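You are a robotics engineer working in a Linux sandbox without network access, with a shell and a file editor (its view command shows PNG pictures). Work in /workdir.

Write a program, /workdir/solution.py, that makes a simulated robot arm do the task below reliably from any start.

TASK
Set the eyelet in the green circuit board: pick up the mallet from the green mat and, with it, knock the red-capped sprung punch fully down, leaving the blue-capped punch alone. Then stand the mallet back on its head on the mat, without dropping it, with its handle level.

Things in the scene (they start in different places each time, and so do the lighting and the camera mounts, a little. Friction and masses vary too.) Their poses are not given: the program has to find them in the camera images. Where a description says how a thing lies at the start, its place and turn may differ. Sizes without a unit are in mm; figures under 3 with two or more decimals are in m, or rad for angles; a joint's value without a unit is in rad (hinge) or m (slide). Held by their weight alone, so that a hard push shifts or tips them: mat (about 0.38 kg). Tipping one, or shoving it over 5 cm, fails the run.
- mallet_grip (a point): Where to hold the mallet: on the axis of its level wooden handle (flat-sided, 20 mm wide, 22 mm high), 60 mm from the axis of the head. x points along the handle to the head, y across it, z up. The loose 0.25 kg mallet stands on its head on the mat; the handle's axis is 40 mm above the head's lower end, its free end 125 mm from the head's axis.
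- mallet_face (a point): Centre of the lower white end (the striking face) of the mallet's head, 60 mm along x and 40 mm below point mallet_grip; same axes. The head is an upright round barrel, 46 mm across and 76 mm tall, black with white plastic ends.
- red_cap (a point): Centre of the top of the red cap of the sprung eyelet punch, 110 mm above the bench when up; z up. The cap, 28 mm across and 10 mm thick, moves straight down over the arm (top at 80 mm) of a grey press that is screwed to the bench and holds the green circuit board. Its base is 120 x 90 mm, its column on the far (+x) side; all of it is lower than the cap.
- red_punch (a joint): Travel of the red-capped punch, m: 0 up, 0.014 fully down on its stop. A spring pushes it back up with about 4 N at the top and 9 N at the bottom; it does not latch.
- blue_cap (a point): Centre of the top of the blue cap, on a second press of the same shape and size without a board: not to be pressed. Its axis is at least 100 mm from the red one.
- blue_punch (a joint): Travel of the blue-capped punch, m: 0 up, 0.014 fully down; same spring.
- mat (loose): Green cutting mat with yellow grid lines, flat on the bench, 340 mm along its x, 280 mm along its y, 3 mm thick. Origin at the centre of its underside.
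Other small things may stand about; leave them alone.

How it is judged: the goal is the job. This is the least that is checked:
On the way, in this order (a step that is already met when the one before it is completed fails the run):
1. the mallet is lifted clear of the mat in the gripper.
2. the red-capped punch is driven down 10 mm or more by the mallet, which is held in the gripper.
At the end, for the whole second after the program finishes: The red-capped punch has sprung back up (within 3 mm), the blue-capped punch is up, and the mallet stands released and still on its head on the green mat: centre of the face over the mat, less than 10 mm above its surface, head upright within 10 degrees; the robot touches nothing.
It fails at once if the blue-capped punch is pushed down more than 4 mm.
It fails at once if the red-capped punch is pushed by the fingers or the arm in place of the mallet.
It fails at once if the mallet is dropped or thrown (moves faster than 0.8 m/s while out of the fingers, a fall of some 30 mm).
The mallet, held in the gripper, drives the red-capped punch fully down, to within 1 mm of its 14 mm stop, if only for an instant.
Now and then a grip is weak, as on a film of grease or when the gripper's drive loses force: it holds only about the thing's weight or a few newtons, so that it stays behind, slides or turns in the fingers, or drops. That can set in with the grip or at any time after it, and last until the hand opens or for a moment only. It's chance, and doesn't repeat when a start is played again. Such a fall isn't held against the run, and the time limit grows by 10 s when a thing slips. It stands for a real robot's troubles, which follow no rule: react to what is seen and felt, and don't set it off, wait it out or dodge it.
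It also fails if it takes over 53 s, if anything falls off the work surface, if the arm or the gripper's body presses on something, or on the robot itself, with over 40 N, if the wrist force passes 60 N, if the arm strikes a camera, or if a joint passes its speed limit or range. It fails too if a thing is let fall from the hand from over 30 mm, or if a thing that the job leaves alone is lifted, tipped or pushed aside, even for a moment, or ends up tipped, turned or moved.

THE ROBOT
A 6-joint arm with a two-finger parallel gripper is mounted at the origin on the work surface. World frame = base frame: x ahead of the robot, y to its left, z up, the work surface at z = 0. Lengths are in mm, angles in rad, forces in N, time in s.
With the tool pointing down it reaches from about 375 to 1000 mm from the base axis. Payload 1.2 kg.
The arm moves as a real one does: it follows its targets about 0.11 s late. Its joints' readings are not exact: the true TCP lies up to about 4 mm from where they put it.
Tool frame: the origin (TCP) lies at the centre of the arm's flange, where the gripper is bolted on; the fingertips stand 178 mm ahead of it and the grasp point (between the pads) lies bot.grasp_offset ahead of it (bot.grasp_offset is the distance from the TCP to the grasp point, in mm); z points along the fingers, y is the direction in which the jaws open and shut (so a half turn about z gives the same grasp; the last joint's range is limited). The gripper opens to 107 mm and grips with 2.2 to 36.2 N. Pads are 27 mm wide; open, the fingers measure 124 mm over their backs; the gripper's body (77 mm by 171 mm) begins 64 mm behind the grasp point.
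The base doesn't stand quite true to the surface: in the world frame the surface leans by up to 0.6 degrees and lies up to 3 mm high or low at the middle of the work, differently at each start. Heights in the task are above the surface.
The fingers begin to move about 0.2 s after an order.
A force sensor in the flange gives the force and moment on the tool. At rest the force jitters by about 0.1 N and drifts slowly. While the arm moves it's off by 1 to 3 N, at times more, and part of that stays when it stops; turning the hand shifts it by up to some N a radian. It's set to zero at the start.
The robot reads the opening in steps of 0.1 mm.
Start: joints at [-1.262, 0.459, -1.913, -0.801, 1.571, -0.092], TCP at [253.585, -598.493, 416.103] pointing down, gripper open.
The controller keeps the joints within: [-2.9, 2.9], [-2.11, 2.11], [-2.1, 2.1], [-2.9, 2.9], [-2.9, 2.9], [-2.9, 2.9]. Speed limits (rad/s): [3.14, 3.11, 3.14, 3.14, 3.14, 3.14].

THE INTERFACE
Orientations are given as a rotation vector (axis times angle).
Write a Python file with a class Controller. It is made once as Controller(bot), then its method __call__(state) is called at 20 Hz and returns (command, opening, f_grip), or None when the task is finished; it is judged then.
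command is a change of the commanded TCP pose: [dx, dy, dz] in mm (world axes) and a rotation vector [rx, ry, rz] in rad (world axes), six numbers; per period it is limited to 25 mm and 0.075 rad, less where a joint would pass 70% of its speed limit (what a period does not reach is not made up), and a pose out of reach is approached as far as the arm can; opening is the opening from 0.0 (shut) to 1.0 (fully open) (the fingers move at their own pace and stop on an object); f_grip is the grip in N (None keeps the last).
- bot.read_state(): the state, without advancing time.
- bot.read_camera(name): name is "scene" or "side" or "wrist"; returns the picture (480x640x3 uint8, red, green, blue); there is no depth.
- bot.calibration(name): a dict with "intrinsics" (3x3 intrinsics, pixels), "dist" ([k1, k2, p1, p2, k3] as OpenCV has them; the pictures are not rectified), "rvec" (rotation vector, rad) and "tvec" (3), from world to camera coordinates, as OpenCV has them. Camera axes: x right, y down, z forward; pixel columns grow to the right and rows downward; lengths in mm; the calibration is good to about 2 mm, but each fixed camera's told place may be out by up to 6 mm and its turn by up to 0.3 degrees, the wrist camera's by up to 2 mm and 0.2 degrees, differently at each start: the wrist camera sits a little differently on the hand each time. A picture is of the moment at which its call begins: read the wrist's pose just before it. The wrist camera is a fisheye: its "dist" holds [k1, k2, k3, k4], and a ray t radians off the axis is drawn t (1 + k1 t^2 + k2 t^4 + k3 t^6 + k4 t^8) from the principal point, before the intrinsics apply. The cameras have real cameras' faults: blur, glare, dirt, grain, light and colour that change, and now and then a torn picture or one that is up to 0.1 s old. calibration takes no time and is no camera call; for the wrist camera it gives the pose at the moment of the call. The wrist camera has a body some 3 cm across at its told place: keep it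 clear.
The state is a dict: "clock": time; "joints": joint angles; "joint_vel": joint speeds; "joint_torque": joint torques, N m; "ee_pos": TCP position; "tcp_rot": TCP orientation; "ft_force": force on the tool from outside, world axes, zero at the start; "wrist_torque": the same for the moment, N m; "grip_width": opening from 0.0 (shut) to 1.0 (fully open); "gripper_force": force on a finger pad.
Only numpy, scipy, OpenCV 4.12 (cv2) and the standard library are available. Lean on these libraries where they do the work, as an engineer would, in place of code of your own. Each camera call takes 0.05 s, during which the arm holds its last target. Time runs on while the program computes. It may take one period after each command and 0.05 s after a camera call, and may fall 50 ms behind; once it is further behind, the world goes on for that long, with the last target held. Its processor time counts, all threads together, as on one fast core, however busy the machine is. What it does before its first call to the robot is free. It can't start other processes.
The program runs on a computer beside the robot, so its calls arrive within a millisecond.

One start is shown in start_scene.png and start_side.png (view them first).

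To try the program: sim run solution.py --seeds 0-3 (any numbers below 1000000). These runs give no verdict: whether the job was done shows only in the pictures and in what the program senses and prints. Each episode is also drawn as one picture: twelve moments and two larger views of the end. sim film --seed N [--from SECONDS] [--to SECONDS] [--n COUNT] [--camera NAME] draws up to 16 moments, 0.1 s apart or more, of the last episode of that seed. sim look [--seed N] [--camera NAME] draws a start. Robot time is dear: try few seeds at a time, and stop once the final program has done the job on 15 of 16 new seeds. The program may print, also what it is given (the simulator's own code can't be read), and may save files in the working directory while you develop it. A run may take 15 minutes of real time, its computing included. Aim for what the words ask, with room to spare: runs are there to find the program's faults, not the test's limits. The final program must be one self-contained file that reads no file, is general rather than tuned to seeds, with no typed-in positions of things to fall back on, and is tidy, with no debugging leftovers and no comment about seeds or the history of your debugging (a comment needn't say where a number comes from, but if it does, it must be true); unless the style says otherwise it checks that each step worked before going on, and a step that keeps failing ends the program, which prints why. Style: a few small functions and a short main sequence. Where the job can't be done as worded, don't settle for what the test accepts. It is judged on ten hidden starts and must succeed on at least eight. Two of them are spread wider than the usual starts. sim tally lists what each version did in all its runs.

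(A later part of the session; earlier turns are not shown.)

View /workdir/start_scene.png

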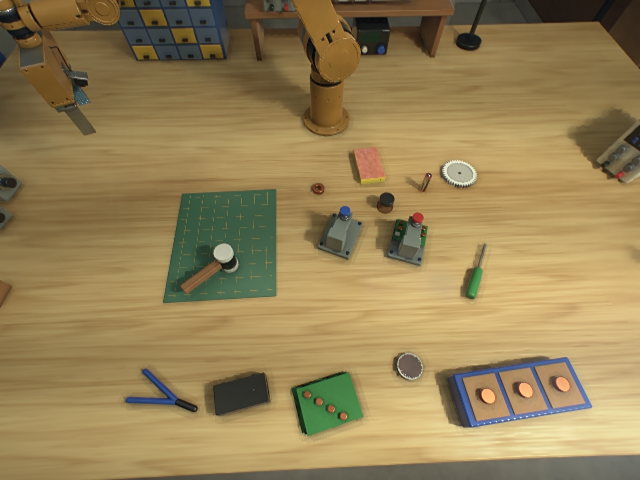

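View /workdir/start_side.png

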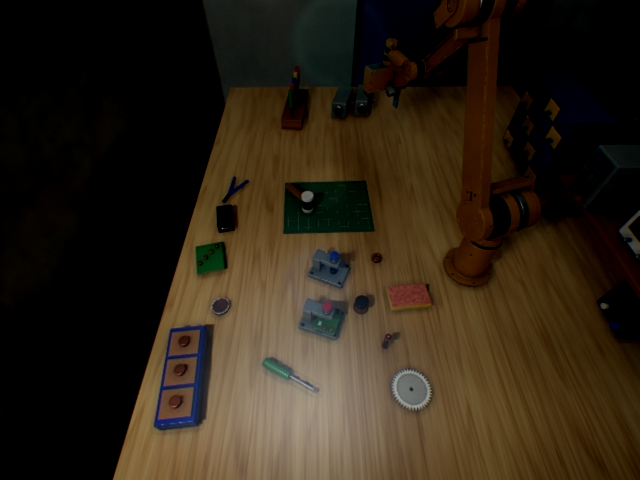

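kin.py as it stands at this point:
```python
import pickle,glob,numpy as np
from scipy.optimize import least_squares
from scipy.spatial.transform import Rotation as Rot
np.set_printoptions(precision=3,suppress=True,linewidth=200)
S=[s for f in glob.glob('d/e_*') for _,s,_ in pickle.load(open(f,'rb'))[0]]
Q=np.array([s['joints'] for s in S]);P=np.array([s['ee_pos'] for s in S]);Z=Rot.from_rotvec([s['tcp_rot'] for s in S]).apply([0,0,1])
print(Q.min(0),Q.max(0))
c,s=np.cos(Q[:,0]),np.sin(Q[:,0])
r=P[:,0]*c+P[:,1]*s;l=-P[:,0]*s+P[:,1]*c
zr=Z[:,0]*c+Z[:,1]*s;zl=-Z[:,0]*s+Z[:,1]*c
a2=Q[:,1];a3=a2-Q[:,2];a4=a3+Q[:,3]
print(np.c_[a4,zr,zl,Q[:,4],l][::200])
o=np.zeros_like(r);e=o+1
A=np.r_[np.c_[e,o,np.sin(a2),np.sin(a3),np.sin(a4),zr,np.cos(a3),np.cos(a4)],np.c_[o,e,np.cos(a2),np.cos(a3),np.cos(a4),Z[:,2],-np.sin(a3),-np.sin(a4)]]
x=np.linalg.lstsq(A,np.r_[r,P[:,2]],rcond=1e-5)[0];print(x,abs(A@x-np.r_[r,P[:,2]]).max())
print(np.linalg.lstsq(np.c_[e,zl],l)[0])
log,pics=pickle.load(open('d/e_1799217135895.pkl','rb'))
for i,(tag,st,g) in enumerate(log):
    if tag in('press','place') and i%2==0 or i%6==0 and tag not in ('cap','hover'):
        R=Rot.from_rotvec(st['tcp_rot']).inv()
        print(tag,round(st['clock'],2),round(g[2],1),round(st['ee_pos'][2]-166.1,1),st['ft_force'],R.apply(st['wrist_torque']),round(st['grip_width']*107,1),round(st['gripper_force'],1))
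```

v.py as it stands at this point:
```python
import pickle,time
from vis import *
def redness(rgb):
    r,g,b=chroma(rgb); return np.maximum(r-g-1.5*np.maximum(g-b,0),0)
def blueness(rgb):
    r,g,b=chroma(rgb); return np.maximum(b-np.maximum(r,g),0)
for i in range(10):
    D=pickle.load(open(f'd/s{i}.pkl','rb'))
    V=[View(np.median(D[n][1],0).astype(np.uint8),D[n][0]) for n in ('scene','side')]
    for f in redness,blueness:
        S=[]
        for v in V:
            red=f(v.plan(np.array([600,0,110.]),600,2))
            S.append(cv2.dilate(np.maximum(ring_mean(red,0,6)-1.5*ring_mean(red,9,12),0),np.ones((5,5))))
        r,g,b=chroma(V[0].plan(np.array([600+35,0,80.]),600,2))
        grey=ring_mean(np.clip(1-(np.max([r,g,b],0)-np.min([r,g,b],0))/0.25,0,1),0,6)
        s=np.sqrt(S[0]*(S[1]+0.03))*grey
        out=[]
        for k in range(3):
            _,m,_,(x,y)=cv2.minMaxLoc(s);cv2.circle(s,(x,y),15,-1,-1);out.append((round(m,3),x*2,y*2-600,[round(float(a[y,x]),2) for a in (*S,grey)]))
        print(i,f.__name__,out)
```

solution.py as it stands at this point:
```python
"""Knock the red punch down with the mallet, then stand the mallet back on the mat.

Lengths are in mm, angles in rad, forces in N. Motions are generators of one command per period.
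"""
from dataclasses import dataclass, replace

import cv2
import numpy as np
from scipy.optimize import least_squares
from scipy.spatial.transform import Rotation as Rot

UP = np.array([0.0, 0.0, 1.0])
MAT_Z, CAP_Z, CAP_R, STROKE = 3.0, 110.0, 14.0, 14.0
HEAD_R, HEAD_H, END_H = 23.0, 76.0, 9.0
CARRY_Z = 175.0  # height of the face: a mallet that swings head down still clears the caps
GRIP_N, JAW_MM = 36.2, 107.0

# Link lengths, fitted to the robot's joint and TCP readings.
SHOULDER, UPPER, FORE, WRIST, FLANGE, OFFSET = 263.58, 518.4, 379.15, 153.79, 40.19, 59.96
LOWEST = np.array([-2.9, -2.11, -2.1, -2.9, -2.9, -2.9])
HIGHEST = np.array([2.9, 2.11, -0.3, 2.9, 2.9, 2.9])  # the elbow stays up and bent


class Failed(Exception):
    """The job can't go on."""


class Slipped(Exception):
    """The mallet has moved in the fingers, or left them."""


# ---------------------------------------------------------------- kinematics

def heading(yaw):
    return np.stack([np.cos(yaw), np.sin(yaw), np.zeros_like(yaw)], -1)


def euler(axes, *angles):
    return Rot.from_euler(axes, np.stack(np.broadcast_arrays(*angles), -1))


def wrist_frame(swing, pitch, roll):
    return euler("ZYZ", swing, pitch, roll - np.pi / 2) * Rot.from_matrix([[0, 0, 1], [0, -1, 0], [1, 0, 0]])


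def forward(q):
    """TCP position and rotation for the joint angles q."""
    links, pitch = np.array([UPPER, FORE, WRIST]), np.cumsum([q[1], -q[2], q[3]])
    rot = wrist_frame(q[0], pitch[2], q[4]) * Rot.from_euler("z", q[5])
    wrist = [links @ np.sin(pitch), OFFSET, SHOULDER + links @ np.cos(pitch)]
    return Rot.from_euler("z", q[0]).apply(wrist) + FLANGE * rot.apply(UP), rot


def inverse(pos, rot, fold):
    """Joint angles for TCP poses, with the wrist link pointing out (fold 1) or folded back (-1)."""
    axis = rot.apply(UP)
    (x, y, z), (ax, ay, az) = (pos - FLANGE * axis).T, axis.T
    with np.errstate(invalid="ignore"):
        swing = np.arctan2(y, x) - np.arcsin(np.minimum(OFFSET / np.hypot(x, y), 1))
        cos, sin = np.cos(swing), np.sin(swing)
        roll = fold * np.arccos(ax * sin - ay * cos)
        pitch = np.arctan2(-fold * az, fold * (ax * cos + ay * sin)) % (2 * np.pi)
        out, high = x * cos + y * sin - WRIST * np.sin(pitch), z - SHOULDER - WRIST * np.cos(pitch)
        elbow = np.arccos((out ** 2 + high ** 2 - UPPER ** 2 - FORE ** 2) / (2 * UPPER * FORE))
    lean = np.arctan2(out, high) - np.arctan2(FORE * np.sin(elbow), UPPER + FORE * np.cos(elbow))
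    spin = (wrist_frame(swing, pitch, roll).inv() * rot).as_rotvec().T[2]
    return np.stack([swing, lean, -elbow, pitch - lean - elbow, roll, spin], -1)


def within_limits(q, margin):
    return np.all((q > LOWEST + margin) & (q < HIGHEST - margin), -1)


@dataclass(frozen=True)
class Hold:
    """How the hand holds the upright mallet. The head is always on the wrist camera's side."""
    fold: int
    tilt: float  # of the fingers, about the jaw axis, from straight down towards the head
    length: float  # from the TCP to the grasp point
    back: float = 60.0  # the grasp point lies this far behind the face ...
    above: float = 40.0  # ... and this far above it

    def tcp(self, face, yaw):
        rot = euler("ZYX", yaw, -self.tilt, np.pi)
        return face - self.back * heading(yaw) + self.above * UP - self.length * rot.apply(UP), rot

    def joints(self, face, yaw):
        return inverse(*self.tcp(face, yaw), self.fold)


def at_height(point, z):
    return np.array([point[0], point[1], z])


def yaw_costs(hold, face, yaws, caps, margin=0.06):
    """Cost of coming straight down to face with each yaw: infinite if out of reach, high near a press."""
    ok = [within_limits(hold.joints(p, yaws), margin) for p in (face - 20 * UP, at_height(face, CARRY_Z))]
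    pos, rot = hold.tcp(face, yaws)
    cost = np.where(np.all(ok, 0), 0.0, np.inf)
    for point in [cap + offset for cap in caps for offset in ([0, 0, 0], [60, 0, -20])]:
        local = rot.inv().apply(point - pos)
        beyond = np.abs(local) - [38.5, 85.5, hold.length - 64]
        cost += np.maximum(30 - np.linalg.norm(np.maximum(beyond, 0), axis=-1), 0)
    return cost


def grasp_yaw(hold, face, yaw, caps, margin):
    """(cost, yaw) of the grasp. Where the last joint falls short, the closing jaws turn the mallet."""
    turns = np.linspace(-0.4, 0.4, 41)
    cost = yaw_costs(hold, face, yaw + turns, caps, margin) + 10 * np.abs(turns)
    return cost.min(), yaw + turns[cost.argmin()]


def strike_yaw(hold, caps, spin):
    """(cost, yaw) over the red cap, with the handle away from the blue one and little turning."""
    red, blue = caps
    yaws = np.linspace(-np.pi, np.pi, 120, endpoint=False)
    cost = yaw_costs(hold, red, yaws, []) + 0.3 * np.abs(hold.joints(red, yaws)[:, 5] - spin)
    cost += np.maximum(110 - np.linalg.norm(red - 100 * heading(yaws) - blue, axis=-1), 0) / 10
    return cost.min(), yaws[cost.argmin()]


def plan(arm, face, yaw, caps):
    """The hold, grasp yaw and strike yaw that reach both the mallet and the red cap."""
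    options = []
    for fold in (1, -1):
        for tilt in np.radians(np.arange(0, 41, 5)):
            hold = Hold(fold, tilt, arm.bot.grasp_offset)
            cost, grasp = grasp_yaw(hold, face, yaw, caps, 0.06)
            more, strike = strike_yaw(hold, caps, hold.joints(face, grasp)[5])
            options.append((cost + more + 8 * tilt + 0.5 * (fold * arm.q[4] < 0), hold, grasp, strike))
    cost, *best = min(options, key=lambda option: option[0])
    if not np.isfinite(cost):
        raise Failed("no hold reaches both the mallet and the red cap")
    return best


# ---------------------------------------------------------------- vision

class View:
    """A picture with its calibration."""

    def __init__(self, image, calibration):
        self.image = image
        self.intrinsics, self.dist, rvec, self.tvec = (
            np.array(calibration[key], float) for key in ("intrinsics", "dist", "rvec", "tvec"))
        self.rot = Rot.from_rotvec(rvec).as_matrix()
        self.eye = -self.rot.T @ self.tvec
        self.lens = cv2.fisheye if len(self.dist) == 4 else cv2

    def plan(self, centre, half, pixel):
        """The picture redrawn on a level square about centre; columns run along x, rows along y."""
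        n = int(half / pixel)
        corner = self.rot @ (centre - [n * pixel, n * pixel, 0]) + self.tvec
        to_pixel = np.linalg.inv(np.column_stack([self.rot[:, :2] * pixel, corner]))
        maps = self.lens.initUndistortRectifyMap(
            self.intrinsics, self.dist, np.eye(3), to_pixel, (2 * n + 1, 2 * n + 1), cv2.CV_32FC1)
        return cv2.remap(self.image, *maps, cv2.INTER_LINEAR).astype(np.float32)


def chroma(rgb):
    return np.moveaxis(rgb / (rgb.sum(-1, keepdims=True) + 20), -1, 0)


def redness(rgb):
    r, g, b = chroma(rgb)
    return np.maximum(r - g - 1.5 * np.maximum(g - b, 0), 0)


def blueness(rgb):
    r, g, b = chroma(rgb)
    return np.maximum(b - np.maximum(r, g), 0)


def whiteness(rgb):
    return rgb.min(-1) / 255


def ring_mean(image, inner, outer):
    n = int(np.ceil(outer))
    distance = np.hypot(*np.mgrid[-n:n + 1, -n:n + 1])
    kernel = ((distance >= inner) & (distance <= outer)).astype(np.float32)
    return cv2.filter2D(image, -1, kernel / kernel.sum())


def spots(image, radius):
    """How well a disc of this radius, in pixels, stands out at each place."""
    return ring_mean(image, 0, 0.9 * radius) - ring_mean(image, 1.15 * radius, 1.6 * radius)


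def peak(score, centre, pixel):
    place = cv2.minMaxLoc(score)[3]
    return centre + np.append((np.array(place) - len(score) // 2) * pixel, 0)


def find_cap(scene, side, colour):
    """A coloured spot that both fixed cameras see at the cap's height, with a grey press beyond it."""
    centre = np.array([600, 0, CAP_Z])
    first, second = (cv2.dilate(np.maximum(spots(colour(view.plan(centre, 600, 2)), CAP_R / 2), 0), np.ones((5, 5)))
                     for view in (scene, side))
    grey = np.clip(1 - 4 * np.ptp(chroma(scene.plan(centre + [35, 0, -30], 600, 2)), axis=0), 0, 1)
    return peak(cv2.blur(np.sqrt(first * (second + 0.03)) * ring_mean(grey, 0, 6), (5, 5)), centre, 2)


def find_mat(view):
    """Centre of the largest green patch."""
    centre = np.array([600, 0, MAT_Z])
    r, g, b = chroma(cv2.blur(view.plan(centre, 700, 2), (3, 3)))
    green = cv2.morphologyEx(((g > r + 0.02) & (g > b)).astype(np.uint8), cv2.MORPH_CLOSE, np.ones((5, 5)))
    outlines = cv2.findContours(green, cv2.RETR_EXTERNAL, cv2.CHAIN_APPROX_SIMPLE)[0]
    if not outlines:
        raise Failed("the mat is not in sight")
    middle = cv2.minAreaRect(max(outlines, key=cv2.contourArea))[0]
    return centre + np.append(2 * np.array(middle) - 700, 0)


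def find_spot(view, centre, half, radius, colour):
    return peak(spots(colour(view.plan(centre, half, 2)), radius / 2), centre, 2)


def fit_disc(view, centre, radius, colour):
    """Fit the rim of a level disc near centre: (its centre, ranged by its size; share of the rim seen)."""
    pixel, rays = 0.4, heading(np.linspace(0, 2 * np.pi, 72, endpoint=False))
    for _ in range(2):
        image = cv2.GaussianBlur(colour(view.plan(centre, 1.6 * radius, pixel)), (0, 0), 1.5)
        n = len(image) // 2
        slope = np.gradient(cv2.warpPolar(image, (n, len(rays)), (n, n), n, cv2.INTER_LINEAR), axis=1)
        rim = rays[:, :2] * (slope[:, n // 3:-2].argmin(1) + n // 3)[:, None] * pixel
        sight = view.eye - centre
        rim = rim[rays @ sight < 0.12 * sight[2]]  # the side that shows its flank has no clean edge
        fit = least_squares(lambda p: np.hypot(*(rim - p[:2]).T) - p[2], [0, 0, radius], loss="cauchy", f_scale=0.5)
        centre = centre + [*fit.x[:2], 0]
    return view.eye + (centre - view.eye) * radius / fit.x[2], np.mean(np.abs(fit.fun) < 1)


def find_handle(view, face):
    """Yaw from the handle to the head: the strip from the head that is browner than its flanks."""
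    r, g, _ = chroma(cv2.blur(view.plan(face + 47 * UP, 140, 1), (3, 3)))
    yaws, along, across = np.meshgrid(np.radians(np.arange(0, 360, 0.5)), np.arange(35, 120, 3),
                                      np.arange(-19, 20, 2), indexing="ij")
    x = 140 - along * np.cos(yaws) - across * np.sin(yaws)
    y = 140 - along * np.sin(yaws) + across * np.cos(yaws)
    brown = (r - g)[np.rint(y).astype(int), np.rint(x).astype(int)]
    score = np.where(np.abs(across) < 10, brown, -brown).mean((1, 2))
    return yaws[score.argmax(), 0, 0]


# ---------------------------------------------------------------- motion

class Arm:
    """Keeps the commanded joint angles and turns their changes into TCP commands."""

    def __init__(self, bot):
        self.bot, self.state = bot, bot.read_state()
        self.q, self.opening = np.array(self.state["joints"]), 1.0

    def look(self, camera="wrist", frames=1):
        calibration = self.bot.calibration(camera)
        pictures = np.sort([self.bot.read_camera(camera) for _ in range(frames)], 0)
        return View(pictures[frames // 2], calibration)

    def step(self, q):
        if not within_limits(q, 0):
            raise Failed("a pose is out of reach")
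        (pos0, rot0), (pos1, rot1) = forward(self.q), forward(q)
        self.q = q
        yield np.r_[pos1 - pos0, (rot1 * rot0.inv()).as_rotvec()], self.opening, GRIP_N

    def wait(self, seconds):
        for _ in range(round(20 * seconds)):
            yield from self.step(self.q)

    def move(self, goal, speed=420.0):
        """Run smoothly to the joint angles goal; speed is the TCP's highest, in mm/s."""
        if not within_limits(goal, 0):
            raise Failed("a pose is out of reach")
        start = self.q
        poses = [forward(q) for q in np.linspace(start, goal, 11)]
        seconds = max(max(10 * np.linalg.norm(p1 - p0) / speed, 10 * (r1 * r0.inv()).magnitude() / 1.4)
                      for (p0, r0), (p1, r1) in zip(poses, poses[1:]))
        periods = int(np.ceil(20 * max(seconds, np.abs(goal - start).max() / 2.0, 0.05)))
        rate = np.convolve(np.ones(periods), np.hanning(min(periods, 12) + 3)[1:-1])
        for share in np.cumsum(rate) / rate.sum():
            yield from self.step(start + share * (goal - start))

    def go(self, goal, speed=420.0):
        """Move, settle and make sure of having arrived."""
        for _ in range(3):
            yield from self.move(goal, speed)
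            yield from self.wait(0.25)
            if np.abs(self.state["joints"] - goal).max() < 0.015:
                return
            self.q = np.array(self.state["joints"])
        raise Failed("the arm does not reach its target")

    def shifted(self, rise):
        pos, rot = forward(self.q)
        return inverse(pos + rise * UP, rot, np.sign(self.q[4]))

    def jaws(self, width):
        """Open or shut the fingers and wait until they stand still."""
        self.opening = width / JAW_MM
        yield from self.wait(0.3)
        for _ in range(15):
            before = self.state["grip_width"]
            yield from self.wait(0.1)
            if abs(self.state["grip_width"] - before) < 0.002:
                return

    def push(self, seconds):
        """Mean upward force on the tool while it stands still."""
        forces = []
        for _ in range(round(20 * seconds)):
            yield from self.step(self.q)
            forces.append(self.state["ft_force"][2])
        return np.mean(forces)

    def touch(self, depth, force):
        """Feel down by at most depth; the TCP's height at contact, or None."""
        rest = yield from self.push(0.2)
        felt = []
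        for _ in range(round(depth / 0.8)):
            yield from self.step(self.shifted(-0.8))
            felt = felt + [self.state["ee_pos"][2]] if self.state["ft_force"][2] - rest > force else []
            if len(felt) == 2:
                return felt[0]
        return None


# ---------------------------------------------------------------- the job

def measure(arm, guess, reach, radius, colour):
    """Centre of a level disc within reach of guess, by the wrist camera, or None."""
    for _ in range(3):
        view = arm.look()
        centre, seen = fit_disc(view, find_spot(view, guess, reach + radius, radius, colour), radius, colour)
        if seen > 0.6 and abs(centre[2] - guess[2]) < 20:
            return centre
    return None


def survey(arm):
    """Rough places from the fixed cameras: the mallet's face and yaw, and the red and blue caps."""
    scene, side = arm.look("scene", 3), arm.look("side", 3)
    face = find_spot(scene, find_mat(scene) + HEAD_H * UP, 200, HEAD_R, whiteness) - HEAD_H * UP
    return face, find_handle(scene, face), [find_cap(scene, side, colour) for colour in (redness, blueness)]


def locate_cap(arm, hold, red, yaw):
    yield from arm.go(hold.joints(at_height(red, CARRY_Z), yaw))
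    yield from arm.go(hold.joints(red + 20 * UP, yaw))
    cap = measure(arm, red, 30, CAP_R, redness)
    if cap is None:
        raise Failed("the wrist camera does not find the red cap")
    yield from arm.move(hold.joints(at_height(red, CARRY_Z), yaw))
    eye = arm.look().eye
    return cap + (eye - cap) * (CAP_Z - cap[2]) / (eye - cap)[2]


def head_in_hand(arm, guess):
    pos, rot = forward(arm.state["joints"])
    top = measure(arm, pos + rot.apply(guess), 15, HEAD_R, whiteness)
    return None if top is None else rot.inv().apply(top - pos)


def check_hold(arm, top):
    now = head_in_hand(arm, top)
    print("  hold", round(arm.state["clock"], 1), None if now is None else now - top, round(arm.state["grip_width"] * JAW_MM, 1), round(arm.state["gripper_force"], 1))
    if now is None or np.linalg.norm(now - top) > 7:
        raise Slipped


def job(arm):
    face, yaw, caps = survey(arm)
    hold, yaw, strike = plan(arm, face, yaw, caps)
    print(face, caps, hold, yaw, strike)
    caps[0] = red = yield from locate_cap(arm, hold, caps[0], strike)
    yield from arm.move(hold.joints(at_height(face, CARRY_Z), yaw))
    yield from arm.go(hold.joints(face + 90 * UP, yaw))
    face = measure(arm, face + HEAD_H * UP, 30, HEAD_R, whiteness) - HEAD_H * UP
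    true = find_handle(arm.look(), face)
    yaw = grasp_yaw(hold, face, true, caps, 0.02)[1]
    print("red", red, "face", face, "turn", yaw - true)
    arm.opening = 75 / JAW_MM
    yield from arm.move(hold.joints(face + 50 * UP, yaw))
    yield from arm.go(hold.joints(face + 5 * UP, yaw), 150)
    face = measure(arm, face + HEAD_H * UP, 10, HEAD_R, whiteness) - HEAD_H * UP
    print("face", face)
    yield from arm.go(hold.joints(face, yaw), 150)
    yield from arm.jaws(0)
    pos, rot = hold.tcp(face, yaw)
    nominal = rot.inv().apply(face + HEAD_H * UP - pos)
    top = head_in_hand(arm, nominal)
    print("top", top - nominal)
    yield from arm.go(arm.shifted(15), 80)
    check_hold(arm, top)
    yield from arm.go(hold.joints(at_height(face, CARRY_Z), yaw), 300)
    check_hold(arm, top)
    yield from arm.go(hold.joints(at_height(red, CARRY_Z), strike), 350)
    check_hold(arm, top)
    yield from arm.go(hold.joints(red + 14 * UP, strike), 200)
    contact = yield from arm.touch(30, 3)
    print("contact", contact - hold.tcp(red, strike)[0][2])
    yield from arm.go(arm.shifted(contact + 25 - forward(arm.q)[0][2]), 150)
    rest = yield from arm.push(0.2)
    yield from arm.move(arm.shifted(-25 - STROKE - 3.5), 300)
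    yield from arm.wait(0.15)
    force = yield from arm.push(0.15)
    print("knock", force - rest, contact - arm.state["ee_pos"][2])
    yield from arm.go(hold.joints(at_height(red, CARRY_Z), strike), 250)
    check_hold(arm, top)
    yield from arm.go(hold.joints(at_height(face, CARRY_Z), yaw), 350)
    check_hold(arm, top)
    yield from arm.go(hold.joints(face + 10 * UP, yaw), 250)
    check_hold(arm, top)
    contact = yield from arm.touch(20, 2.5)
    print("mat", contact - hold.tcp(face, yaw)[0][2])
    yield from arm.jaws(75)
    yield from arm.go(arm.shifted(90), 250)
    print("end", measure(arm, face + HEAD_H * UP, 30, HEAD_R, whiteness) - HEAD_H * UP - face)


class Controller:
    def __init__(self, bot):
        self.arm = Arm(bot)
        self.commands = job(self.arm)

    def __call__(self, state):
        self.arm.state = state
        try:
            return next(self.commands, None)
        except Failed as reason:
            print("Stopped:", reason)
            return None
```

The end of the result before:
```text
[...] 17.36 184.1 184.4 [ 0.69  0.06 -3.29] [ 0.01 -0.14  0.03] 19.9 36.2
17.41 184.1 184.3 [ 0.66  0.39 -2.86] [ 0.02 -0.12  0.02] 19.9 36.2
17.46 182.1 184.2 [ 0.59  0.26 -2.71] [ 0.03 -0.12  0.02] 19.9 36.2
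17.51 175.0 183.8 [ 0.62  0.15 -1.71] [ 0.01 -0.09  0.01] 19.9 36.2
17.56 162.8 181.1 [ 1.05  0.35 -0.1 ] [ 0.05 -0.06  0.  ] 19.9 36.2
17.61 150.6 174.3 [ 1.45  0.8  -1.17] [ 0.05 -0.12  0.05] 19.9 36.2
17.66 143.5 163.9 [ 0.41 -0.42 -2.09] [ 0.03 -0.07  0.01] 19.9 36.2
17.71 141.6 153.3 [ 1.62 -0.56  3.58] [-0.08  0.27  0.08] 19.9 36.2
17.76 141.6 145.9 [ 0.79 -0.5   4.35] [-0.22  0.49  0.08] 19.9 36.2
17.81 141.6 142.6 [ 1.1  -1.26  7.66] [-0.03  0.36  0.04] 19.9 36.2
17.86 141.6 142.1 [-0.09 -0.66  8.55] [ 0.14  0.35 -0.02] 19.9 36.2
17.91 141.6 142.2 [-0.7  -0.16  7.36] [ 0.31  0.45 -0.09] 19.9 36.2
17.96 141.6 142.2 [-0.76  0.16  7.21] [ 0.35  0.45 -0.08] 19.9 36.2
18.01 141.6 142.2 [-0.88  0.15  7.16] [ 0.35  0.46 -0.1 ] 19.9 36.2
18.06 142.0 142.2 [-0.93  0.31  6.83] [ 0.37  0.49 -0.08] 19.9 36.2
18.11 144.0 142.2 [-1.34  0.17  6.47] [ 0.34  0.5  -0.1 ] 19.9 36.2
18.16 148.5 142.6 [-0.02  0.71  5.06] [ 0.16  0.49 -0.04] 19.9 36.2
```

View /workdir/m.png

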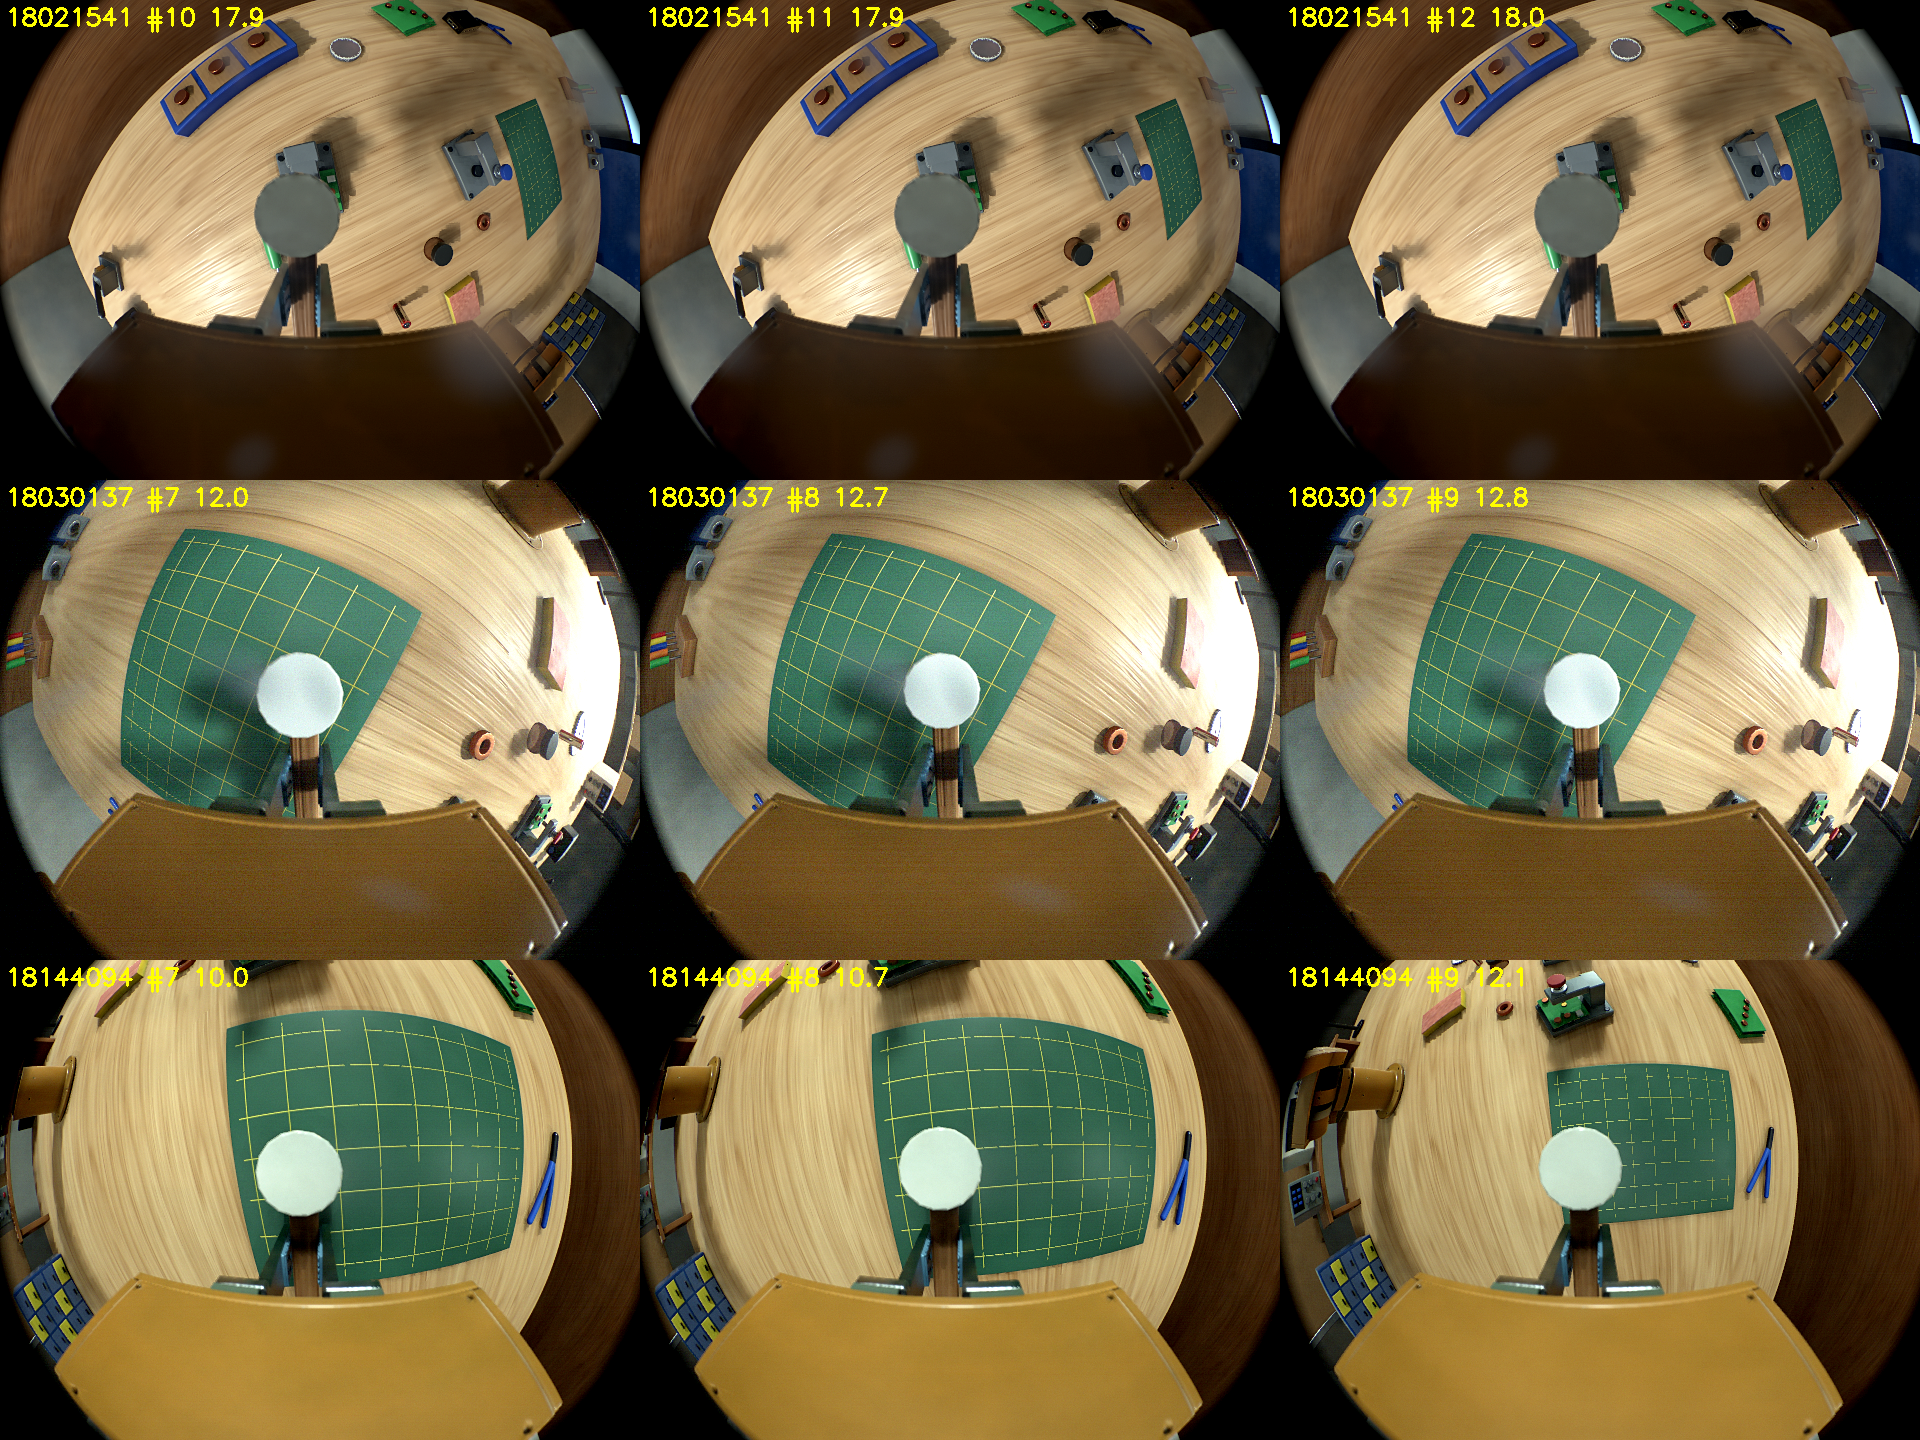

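```bash
cd /workdir; python3 - <<'E'
s=open('solution.py').read()
a=s.index('    def plan(self, centre');b=s.index('        maps = self.lens')
s=s[:a]+'''    def plan(self, centre, half, pixel, axes=LEVEL):
        """The picture redrawn on a square about centre; columns run along the x of axes, rows along its y."""
        n, steps = int(half / pixel), self.rot @ axes.as_matrix()[:, :2] * pixel
        to_pixel = np.linalg.inv(np.column_stack([steps, self.rot @ centre + self.tvec - n * steps.sum(1)]))
'''+s[b:]
s=s.replace('MAT_Z, CAP_Z,','LEVEL = Rot.identity()\nMAT_Z, CAP_Z,',1).replace('HEAD_R, HEAD_H, END_H = 23.0, 76.0, 9.0','HEAD_R, HEAD_H = 23.0, 76.0')
s=s.replace('return rgb.min(-1) / 255','return 2 * rgb.min(-1) - rgb.max(-1)')
a=s.index('def fit_disc');b=s.index('def find_handle')
s=s[:a]+'''def fit_disc(view, centre, radius, axes=LEVEL):
    """Fit the rim of a disc near centre: (share of the rim seen, its centre as ranged by its size)."""
    pixel, rays = 0.4, heading(np.linspace(0, 2 * np.pi, 72, endpoint=False))
    for slack in (0.35, 0.15):
        image = cv2.GaussianBlur(view.plan(centre, (1 + slack) * radius, pixel, axes), (0, 0), 1.5)
        n, first = len(image) // 2, int((1 - slack) * radius / pixel)
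        polar = cv2.warpPolar(image, (n, len(rays)), (n, n), n, cv2.INTER_LINEAR)
        edge = np.linalg.norm(np.gradient(polar, axis=1), axis=2)[:, first:].argmax(1) + first
        sight = axes.inv().apply(view.eye - centre)
        clean = rays @ sight < 0.12 * abs(sight[2])  # the side that shows its flank has no clean edge
        rim = (rays[:, :2] * edge[:, None] * pixel)[clean]
        fit = least_squares(lambda p: np.hypot(*(rim - p[:2]).T) - p[2], [0, 0, radius], loss="cauchy", f_scale=0.5)
        centre = centre + axes.apply([*fit.x[:2], 0])
    seen = np.mean((np.abs(fit.fun) < 0.8) & (edge[clean] > first) & (edge[clean] < n - 1))
    return seen, view.eye + (centre - view.eye) * radius / fit.x[2]


'''+s[b:]
open('solution.py','w').write(s)
E
cat > t_fit.py <<'E'
import pickle,glob,time
from solution import *
np.set_printoptions(precision=1,suppress=True,linewidth=220)
for f in sorted(glob.glob('d/r_*'))+['d/e_1799217135895.pkl']:
    log,pics=pickle.load(open(f,'rb'));out=[];ref=None;bad=[]
    for tag,n,st,c,I in pics:
        if n!='wrist':continue
        v=View(I,c);R=Rot.from_rotvec(st['tcp_rot']);p=st['ee_pos'];ax=R*Rot.from_euler('x',np.pi)
        s,c=fit_disc(v,p+R.apply([60,0,130]),23,ax);c=R.inv().apply(c-p)
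        if st['grip_width']<.25:
            if ref is None:ref=c
            out.append(f'{s:.2f}{c-ref}')
        elif st['ee_pos'][2]>280: bad.append(round(float(s),2))
    print(f[4:12],*out,bad)
for i in range(10):
    D=pickle.load(open(f'd/s{i}.pkl','rb'));v=View(D['scene'][1][0],D['scene'][0])
    print(find_spot(v,find_mat(v)+76*UP,200,23,whiteness))
E
python3 t_fit.py
```

```text
17901295 1.00[0. 0. 0.] 1.00[ 0.1 -0.1  0.1] 1.00[-0.  -0.2  0.4] 0.96[ 0.2 -0.2  0.3] 0.94[-1.2 -0.  -2.1] 0.98[-1.2  0.1 -2.4] 1.00[-1.3  0.2 -2.3] [0.15, 0.49, 0.19, 0.24, 0.27]
17906911 1.00[0. 0. 0.] 1.00[0.1 0.  0.1] 1.00[0.3 0.  0.2] 1.00[ 0.5  0.3 -0.3] 0.96[-0.6 -0.  -3.7] 1.00[-0.7 -0.3 -3.5] 1.00[-1.  -0.3 -3.4] [0.38, 0.24, 0.35, 0.24, 0.44]
17909673 1.00[0. 0. 0.] 1.00[ 0.1 -0.   0.1] 1.00[ 0.1 -0.1 -0. ] 1.00[ 0.3 -0.2  0.7] 1.00[-0.9 -0.1 -1.9] 1.00[-1.1 -0.  -2.3] 1.00[-1.1  0.1 -2.2] [0.18, 0.31, 0.22, 0.26, 0.18]
17913843 1.00[0. 0. 0.] 1.00[0.1 0.  0. ] 1.00[ 0.4  0.1 -0.5] 1.00[-0.1 -0.7  0.9] 1.00[-0.8 -0.1 -1.5] 1.00[-0.4  0.7 -2.9] 1.00[-0.7  0.6 -2. ] [0.43, 0.32, 0.44, 0.29, 0.34]
18021541 0.96[0. 0. 0.] 1.00[ 0.1 -0.   0.1] 0.78[ 0.2 -0.1 -1. ] 0.94[ 0.1 -0.1 -0.1] 0.94[ 0.1 -0.1 -0.1] 0.94[ 0.1 -0.1 -0.2] 0.94[ 0.1 -0.1 -0.1] [0.37, 0.38, 0.32, 0.19]
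18030137 1.00[0. 0. 0.] 1.00[ 0.2 -0.2 15.8] 1.00[ 0.2 -0.2 15.8] [0.2, 0.41, 0.29, 0.24]
18046679 1.00[0. 0. 0.] 1.00[ 0.1 -0.   0. ] 1.00[ 0.3  0.  -0.5] 1.00[-0.3  0.4  0.4] 1.00[-1.7  0.7 -2. ] 1.00[-1.   0.3 -3.2] 1.00[-1.1  0.4 -2.9] [0.48, 0.36, 0.32, 0.32, 0.39]
18048377 0.98[0. 0. 0.] 1.00[0.1 0.1 0.1] 0.96[ 0.3  0.1 -0.5] 0.92[ 0.5  0.1 -0.9] 0.88[-0.7  0.5 -4.1] 0.98[-1.   0.3 -3.6] 1.00[-1.2  0.3 -3. ] [0.22, 0.28, 0.25, 0.28, 0.25]
18127832 1.00[0. 0. 0.] 1.00[0.1 0.  0.2] 1.00[ 0.2  0.1 -0.2] 1.00[0.2 0.2 0.3] 1.00[-0.7 -0.  -1.9] 1.00[-0.6  0.  -2.6] 1.00[-0.8 -0.2 -2. ] [0.25, 0.26, 0.26, 0.42, 0.34]
18138279 1.00[0. 0. 0.] 1.00[ 0.1  0.  -0.1] 0.98[ 0.3  0.1 -0.6] 1.00[ 0.2  0.3 -0.1] 1.00[-0.7  0.1 -2.1] 1.00[-0.7 -0.1 -2.5] 1.00[-0.8 -0.1 -2. ] [0.41, 0.32, 0.3, 0.32, 0.27]
18144094 1.00[0. 0. 0.] 1.00[1.7 0.  5. ] 1.00[1.9 0.2 5.3] 1.00[1.9 0.4 5.3] 1.00[1.2 0.4 3.4] 0.98[1.3 0.2 3.1] 1.00[1.1 0.1 2.9] [0.53, 0.6, 0.43, 0.35, 0.39]
18155503 1.00[0. 0. 0.] 1.00[1.9 0.  4.4] 1.00[2.1 0.2 4.2] 1.00[2.1 0.2 4.8] 1.00[1.5 0.2 2.7] 1.00[1.4 0.1 2.3] 1.00[1.4 0.  2.3] [0.14, 0.16, 0.29, 0.19, 0.17]
17992171 1.00[0. 0. 0.] 0.98[-0.  -0.2  1.1] 1.00[-0.1 -0.4  1.2] 1.00[ 0.  -0.3  0.9] 1.00[-3.5  0.2 -5.7] 1.00[-3.3  0.1 -4.9] 1.00[-3.   0.6 -5.6] [0.34, 0.3]
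[ 616.2 -317.7   79. ]
[ 709.1 -123.3   79. ]
[ 588.4 -249.1   79. ]
[ 434.6 -224.    79. ]
[ 506.1 -209.8   79. ]
[ 547.6 -272.3   79. ]
[ 463.1 -170.6   79. ]
[ 476.1 -341.    79. ]
[ 500.6 -322.5   79. ]
[429.6 -61.   79. ]
```

```bash
cd /workdir; python3 - <<'E'
s=open('solution.py').read()
a=s.index('# ---------------------------------------------------------------- the job');b=s.index('class Controller')
s=s[:a]+'''# ---------------------------------------------------------------- the job

def measure(arm, guess, reach, radius, colour):
    """Centre of a level disc within reach of guess, by the wrist camera, or None."""
    for _ in range(3):
        view = arm.look()
        seen, centre = fit_disc(view, find_spot(view, guess, reach + radius, radius, colour), radius)
        if seen > RIM_SEEN and abs(centre[2] - guess[2]) < 25:
            return centre
    return None


def measure_face(arm, guess, reach):
    """Centre of the standing mallet's face, found from the top of its head, or None."""
    top = measure(arm, guess + HEAD_H * UP, reach, HEAD_R, whiteness)
    return None if top is None else top - HEAD_H * UP


def measure_hold(arm, hold, turns=(0.0,), slides=(0.0,)):
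    """The hold as the wrist camera sees it now, trying these turns and slides in the fingers, or None."""
    for _ in range(2):
        pos, rot = forward(arm.state["joints"])
        view, grasp, fits = arm.look(), pos + hold.length * rot.apply(UP), []
        for turn, slide in product(turns, slides):
            axes = rot * euler("XY", np.pi, hold.tilt + turn)
            guess = np.array([hold.back + slide, 0, HEAD_H - hold.above])
            seen, top = fit_disc(view, grasp + axes.apply(guess), HEAD_R, axes)
            top = axes.inv().apply(top - grasp)
            miss = np.linalg.norm(top - guess)
            if seen > RIM_SEEN and miss < 15:
                fits.append((miss - 30 * seen, turn, top))
        if fits:
            _, turn, top = min(fits, key=lambda fit: fit[0])
            return replace(hold, tilt=hold.tilt + turn, back=top[0], above=HEAD_H - top[2])
    return None


def unmoved(arm, hold):
    """Whether the mallet still sits in the fingers as hold says. A drooping head would knock too softly."""
    for _ in range(2):
        now = measure_hold(arm, hold)
        if now is not None and np.hypot(now.back - hold.back, now.above - hold.above) < 2.5:
            return True
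    return False


def locate_mallet(arm, centre, reach):
    """Rough place and yaw of the standing mallet, from the scene camera."""
    scene = arm.look("scene", 3)
    face = find_spot(scene, centre + HEAD_H * UP, reach, HEAD_R, whiteness) - HEAD_H * UP
    return face, find_handle(scene, face)


def locate_cap(arm, hold, red, yaw):
    yield from arm.go(hold.joints(at_height(red, CARRY_Z), yaw))
    cap = measure(arm, red, 30, CAP_R, redness)
    if cap is None:
        raise Failed("the wrist camera does not find the red cap")
    return at_height(cap, CAP_Z)


def approach(arm, hold, face, yaw, caps):
    """Bring the open fingers down about the handle; the mallet's face and the hand's yaw."""
    arm.opening = OPEN_MM / JAW_MM
    if np.abs(hold.joints(face + HOVER * UP, yaw) - arm.q).max() > 0.2:
        yield from arm.move(arm.raised())
        yield from arm.move(hold.joints(at_height(face, CARRY_Z), yaw))
    yield from arm.go(hold.joints(face + HOVER * UP, yaw))
    face = measure_face(arm, face, 30)
    if face is None:
        raise Failed("the mallet does not stand where it should")
    cost, yaw = grasp_yaw(hold, face, find_handle(arm.look(), face), caps, 0.02)
    if not np.isfinite(cost):
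        raise Failed("the handle is out of reach")
    yield from arm.move(hold.joints(face + 60 * UP, yaw))
    yield from arm.go(hold.joints(face + 5 * UP, yaw), 200)
    closer = measure_face(arm, face, 5)
    return face if closer is None else closer, yaw


def pick_up(arm, hold, face, yaw, caps):
    """Grip the handle and try the grip with a small lift; the hold as measured."""
    for _ in range(4):
        face, yaw = yield from approach(arm, hold, face, yaw, caps)
        yield from arm.go(hold.joints(face, yaw), 100)
        yield from arm.jaws(0)
        taken = measure_hold(arm, hold)
        if taken is not None and arm.holds_handle():
            yield from arm.go(arm.shifted(10), 80)
            if unmoved(arm, taken) and arm.state["gripper_force"] > 0.8 * GRIP_N:
                return taken
            yield from arm.go(hold.joints(face, yaw), 80)
        print("The grip does not hold; gripping again.")
        yield from arm.jaws(OPEN_MM)
    raise Failed("the mallet does not stay in the fingers")


def knock(arm, hold, red, yaw):
    """Feel for the red cap, draw back and knock it down. True once the stop has been felt."""
    aim = red + 5 * heading(yaw)  # the cap a little towards the hand shortens the lever on the grip
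    for place in (arm.raised(), hold.joints(at_height(aim, CARRY_Z), yaw)):
        yield from arm.go(place)
        if not unmoved(arm, hold):
            return False
    yield from arm.go(hold.joints(aim + 14 * UP, yaw), 250)
    contact = yield from arm.touch(30, 3.0)
    if contact is None:
        return False
    for depth in (STROKE + 3.5, STROKE + 6.5):
        yield from arm.go(arm.at_z(contact + 25), 200)
        rest = np.mean((yield from arm.feel(0.2)))
        yield from arm.move(arm.at_z(contact - depth), 300)
        force = max((yield from arm.feel(0.25))) - rest
        if force > STOP_N and contact - arm.state["ee_pos"][2] > STROKE:
            print(f"The punch is on its stop ({force:.1f} N).")
            return True
    return False


def standing_place(arm, hold, mat, home, caps):
    """A reachable place and yaw for the mallet, between the mat's centre and where it first stood."""
    yaws, options = np.linspace(-np.pi, np.pi, 72, endpoint=False), []
    for face in np.linspace(mat, at_height(home, MAT_Z), 4):
        cost = yaw_costs(hold, face, yaws, caps) + 0.5 * np.abs(hold.joints(face, yaws)[:, 5] - arm.q[5])
        cost += np.linalg.norm(hold.tcp(face, yaws)[0] - mat, axis=-1) / 100 + np.linalg.norm(face - mat) / 100
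        options.append((cost.min(), face, yaws[cost.argmin()]))
    cost, face, yaw = min(options, key=lambda option: option[0])
    if not np.isfinite(cost):
        raise Failed("the mallet can't be stood upright within reach")
    return face, yaw


def put_down(arm, hold, mat, home, caps):
    """Stand the mallet on the mat, tilting the hand by as much as it has turned in the fingers."""
    yield from arm.go(arm.raised(), 300)
    for _ in range(3):
        if not arm.holds_handle():
            raise Failed("the mallet has fallen")
        if not unmoved(arm, hold):
            hold = measure_hold(arm, hold, np.radians(np.arange(-20, 80, 4)), (0, 12)) or hold
            print("  hold", hold)
        face, yaw = standing_place(arm, hold, mat, home, caps)
        yield from arm.go(hold.joints(at_height(face, CARRY_Z), yaw))
        if unmoved(arm, hold):
            break
    yield from arm.go(hold.joints(face + 14 * UP, yaw), 300)
    if (yield from arm.touch(30, 2.0)) is None:
        print("no contact")
    yield from arm.jaws(OPEN_MM)
    yield from arm.go(hold.joints(face + HOVER * UP, yaw), 250)
    face = measure_face(arm, face, 40)
    if face is None:
        raise Failed("the mallet does not stand on the mat")
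    return face, find_handle(arm.look(), face)


def job(arm):
    scene, side = arm.look("scene", 3), arm.look("side", 3)
    mat, caps = find_mat(scene), [find_cap(scene, side, colour) for colour in (redness, blueness)]
    home = face = find_spot(scene, mat + HEAD_H * UP, 200, HEAD_R, whiteness) - HEAD_H * UP
    yaw = find_handle(scene, face)
    for attempt in range(3):
        hold, yaw, strike = plan(arm, face, yaw, caps)
        if attempt == 0:
            caps[0] = yield from locate_cap(arm, hold, caps[0], strike)
        hold = yield from pick_up(arm, hold, face, yaw, caps)
        knocked = yield from knock(arm, hold, caps[0], strike)
        face, yaw = yield from put_down(arm, hold, mat, home, caps)
        if knocked:
            print("The mallet stands on the mat.")
            return
        print("The mallet slipped before the punch was down; starting again.")
    raise Failed("the punch does not reach its stop")


'''+s[b:]
a=s.index('def locate_mallet');b=s.index('def locate_cap');s=s[:a]+s[b:]
a=s.index('class Slipped');b=s.index('# ----');s=s[:a]+s[b:]
s=s.replace('from dataclasses import dataclass, replace\n','from dataclasses import dataclass, replace\nfrom itertools import product\n')
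s=s.replace('GRIP_N, JAW_MM = 36.2, 107.0\n','''HOVER = 90.0  # how far above its grasp the hand looks at the mallet
GRIP_N, JAW_MM, OPEN_MM = 36.2, 107.0, 75.0
STOP_N = 12.0  # more than the punch's spring can push back with
RIM_SEEN = 0.65  # share of a disc's rim that must be found
''')
a=s.index('    def shifted');b=s.index('    def jaws')
s=s[:a]+'''    def shifted(self, rise):
        pos, rot = forward(self.q)
        return inverse(pos + rise * UP, rot, np.sign(self.q[4]))

    def at_z(self, z):
        return self.shifted(z - forward(self.q)[0][2])

    def raised(self):
        """The present pose with the grasp point at carrying height."""
        return self.at_z(CARRY_Z + Hold.above - self.bot.grasp_offset * forward(self.q)[1].apply(UP)[2])

    def holds_handle(self):
        return 15 < self.state["grip_width"] * JAW_MM < 30

'''+s[b:]
s=s.replace('''    def push(self, seconds):
        """Mean upward force on the tool while it stands still."""''','''    def feel(self, seconds):
        """The upward forces on the tool while its target stands still."""''').replace('return np.mean(forces)','return forces').replace('rest = yield from self.push(0.2)','rest = np.mean((yield from self.feel(0.2)))')
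open('solution.py','w').write(s)
h=open('hooks.py').read()
h+='''
def _trace(name):
    f=globals()[name]
    def g(arm,*a):
        r=yield from f(arm,*a)
        print(' ',round(arm.state['clock'],1),name,r if not isinstance(r,Hold) else (r.fold,round(float(np.degrees(r.tilt))),round(float(r.back),1),round(float(r.above),1)));return r
    globals()[name]=g
for _n in('locate_cap','pick_up','knock','put_down'):_trace(_n)
'''
open('hooks.py','w').write(h)
E
cat solution.py hooks.py > dev.py; sim run dev.py --seeds 13-20 | grep -v drawn
```

```text
seed 13: ran (24.97 s, 0.57 s of it while the program computed)
  peaks (forces smoothed over 0.04 s; joint_speed as a share of its limit): {'wrist_N': 14.96, 'joint_speed': 0.54}
  printed:
      5.0 locate_cap [712.2  44.2 110. ]
      10.0 pick_up (-1, 0, 60.3, 39.6)
    The punch is on its stop (18.2 N).
      16.1 knock True
      hold Hold(fold=-1, tilt=np.float64(-0.06981317007977318), length=166.1, back=np.float64(60.65257648027031), above=np.float64(40.72578505806283))
      23.6 put_down (array([ 555.9, -233.9,    2.5]), np.float64(6.1086523819801535))
    The mallet stands on the mat.
    d/r_18566188.pkl
seed 14: ran (24.48 s, 0.63 s of it while the program computed)
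  peaks (forces smoothed over 0.04 s; joint_speed as a share of its limit): {'wrist_N': 13.91, 'joint_speed': 0.38}
  printed:
      4.7 locate_cap [654.1  97.5 110. ]
      9.6 pick_up (-1, 0, 60.0, 40.0)
    The punch is on its stop (16.8 N).
      15.7 knock True
      hold Hold(fold=-1, tilt=np.float64(-0.06981317007977318), length=166.1, back=np.float64(61.07843159660517), above=np.float64(41.05486696437372))
      23.1 put_down (array([ 505.6, -195.1,    2.9]), np.float64(0.08726646259971647))
    The mallet stands on the mat.
    d/r_18572046.pkl
seed 15: ran (26.69 s, 0.49 s of it while the program computed)
  peaks (forces smoothed over 0.04 s; joint_speed as a share of its limit): {'wrist_N': 15.4, 'joint_speed': 0.32}
  printed:
      6.4 locate_cap [520.    8.2 110. ]
      11.5 pick_up (-1, 0, 59.8, 40.3)
    The punch is on its stop (19.6 N).
      17.8 knock True
      hold Hold(fold=-1, tilt=np.float64(-0.06981317007977318), length=166.1, back=np.float64(60.64389141088054), above=np.float64(42.29015786190143))
      25.3 put_down (array([ 481.3, -275.7,   -1.6]), np.float64(5.061454830783556))
    The mallet stands on the mat.
    d/r_18571846.pkl
seed 16: ran (30.14 s, 0.24 s of it while the program computed)
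  peaks (forces smoothed over 0.04 s; joint_speed as a share of its limit): {'wrist_N': 14.55, 'joint_speed': 0.29}
  printed:
      4.2 locate_cap [416.6 160.9 110. ]
    The grip does not hold; gripping again.
      14.8 pick_up (1, 40, 59.5, 39.8)
    The punch is on its stop (19.4 N).
      21.3 knock True
      28.7 put_down (array([ 622. , -152.6,    3.2]), np.float64(2.181661564992912))
    The mallet stands on the mat.
    d/r_18601820.pkl
seed 17: ran (24.29 s, 0.54 s of it while the program computed)
  peaks (forces smoothed over 0.04 s; joint_speed as a share of its limit): {'wrist_N': 17.42, 'joint_speed': 0.48}
  printed:
      5.0 locate_cap [599.5  29.7 110. ]
      9.6 pick_up (-1, 0, 60.4, 39.9)
    The punch is on its stop (19.7 N).
      15.1 knock True
      hold Hold(fold=-1, tilt=np.float64(0.0), length=166.1, back=np.float64(59.662609412741546), above=np.float64(36.611017226630466))
      22.9 put_down (array([ 489.6, -228.1,    1.9]), np.float64(6.012659273120465))
    The mallet stands on the mat.
    d/r_18693733.pkl
seed 18: ran (30.8 s, 0.65 s of it while the program computed)
  peaks (forces smoothed over 0.04 s; joint_speed as a share of its limit): {'wrist_N': 13.23, 'joint_speed': 0.29}
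  printed:
      6.4 locate_cap [605.1  91.7 110. ]
    The grip does not hold; gripping again.
      16.5 pick_up (-1, 0, 60.3, 39.3)
    The punch is on its stop (16.4 N).
      22.4 knock True
      hold Hold(fold=-1, tilt=np.float64(-0.06981317007977318), length=166.1, back=np.float64(61.940281444236696), above=np.float64(40.302455211730475))
      29.4 put_down (array([ 503.9, -153.9,    4.2]), np.float64(4.703662334124719))
    The mallet stands on the mat.
    d/r_18716734.pkl
seed 19: ran (25.76 s, 0.61 s of it while the program computed)
  peaks (forces smoothed over 0.04 s; joint_speed as a share of its limit): {'wrist_N': 14.52, 'joint_speed': 0.32}
  printed:
      6.1 locate_cap [560.5  81.  110. ]
      11.0 pick_up (-1, 0, 59.8, 40.2)
    The punch is on its stop (18.3 N).
      16.9 knock True
      hold Hold(fold=-1, tilt=np.float64(-0.06981317007977318), length=166.1, back=np.float64(61.746300349014724), above=np.float64(40.14625778735753))
      24.4 put_down (array([ 600.6, -232.4,    0.4]), np.float64(4.4418629463255686))
    The mallet stands on the mat.
    d/r_18689207.pkl
seed 20: ran (25.43 s, 0.53 s of it while the program computed)
  peaks (forces smoothed over 0.04 s; joint_speed as a share of its limit): {'wrist_N': 12.35, 'joint_speed': 0.41}
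  printed:
      3.9 locate_cap [665.1 262.5 110. ]
      9.4 pick_up (1, 0, 59.8, 40.5)
    The punch is on its stop (17.1 N).
      16.0 knock True
      hold Hold(fold=1, tilt=np.float64(-0.06981317007977318), length=166.1, back=np.float64(61.59845141964828), above=np.float64(42.082249846692065))
      24.0 put_down (array([ 591.4, -221.5,    5. ]), np.float64(2.2689280275926285))
    The mallet stands on the mat.
    d/r_18709821.pkl
8 run
```

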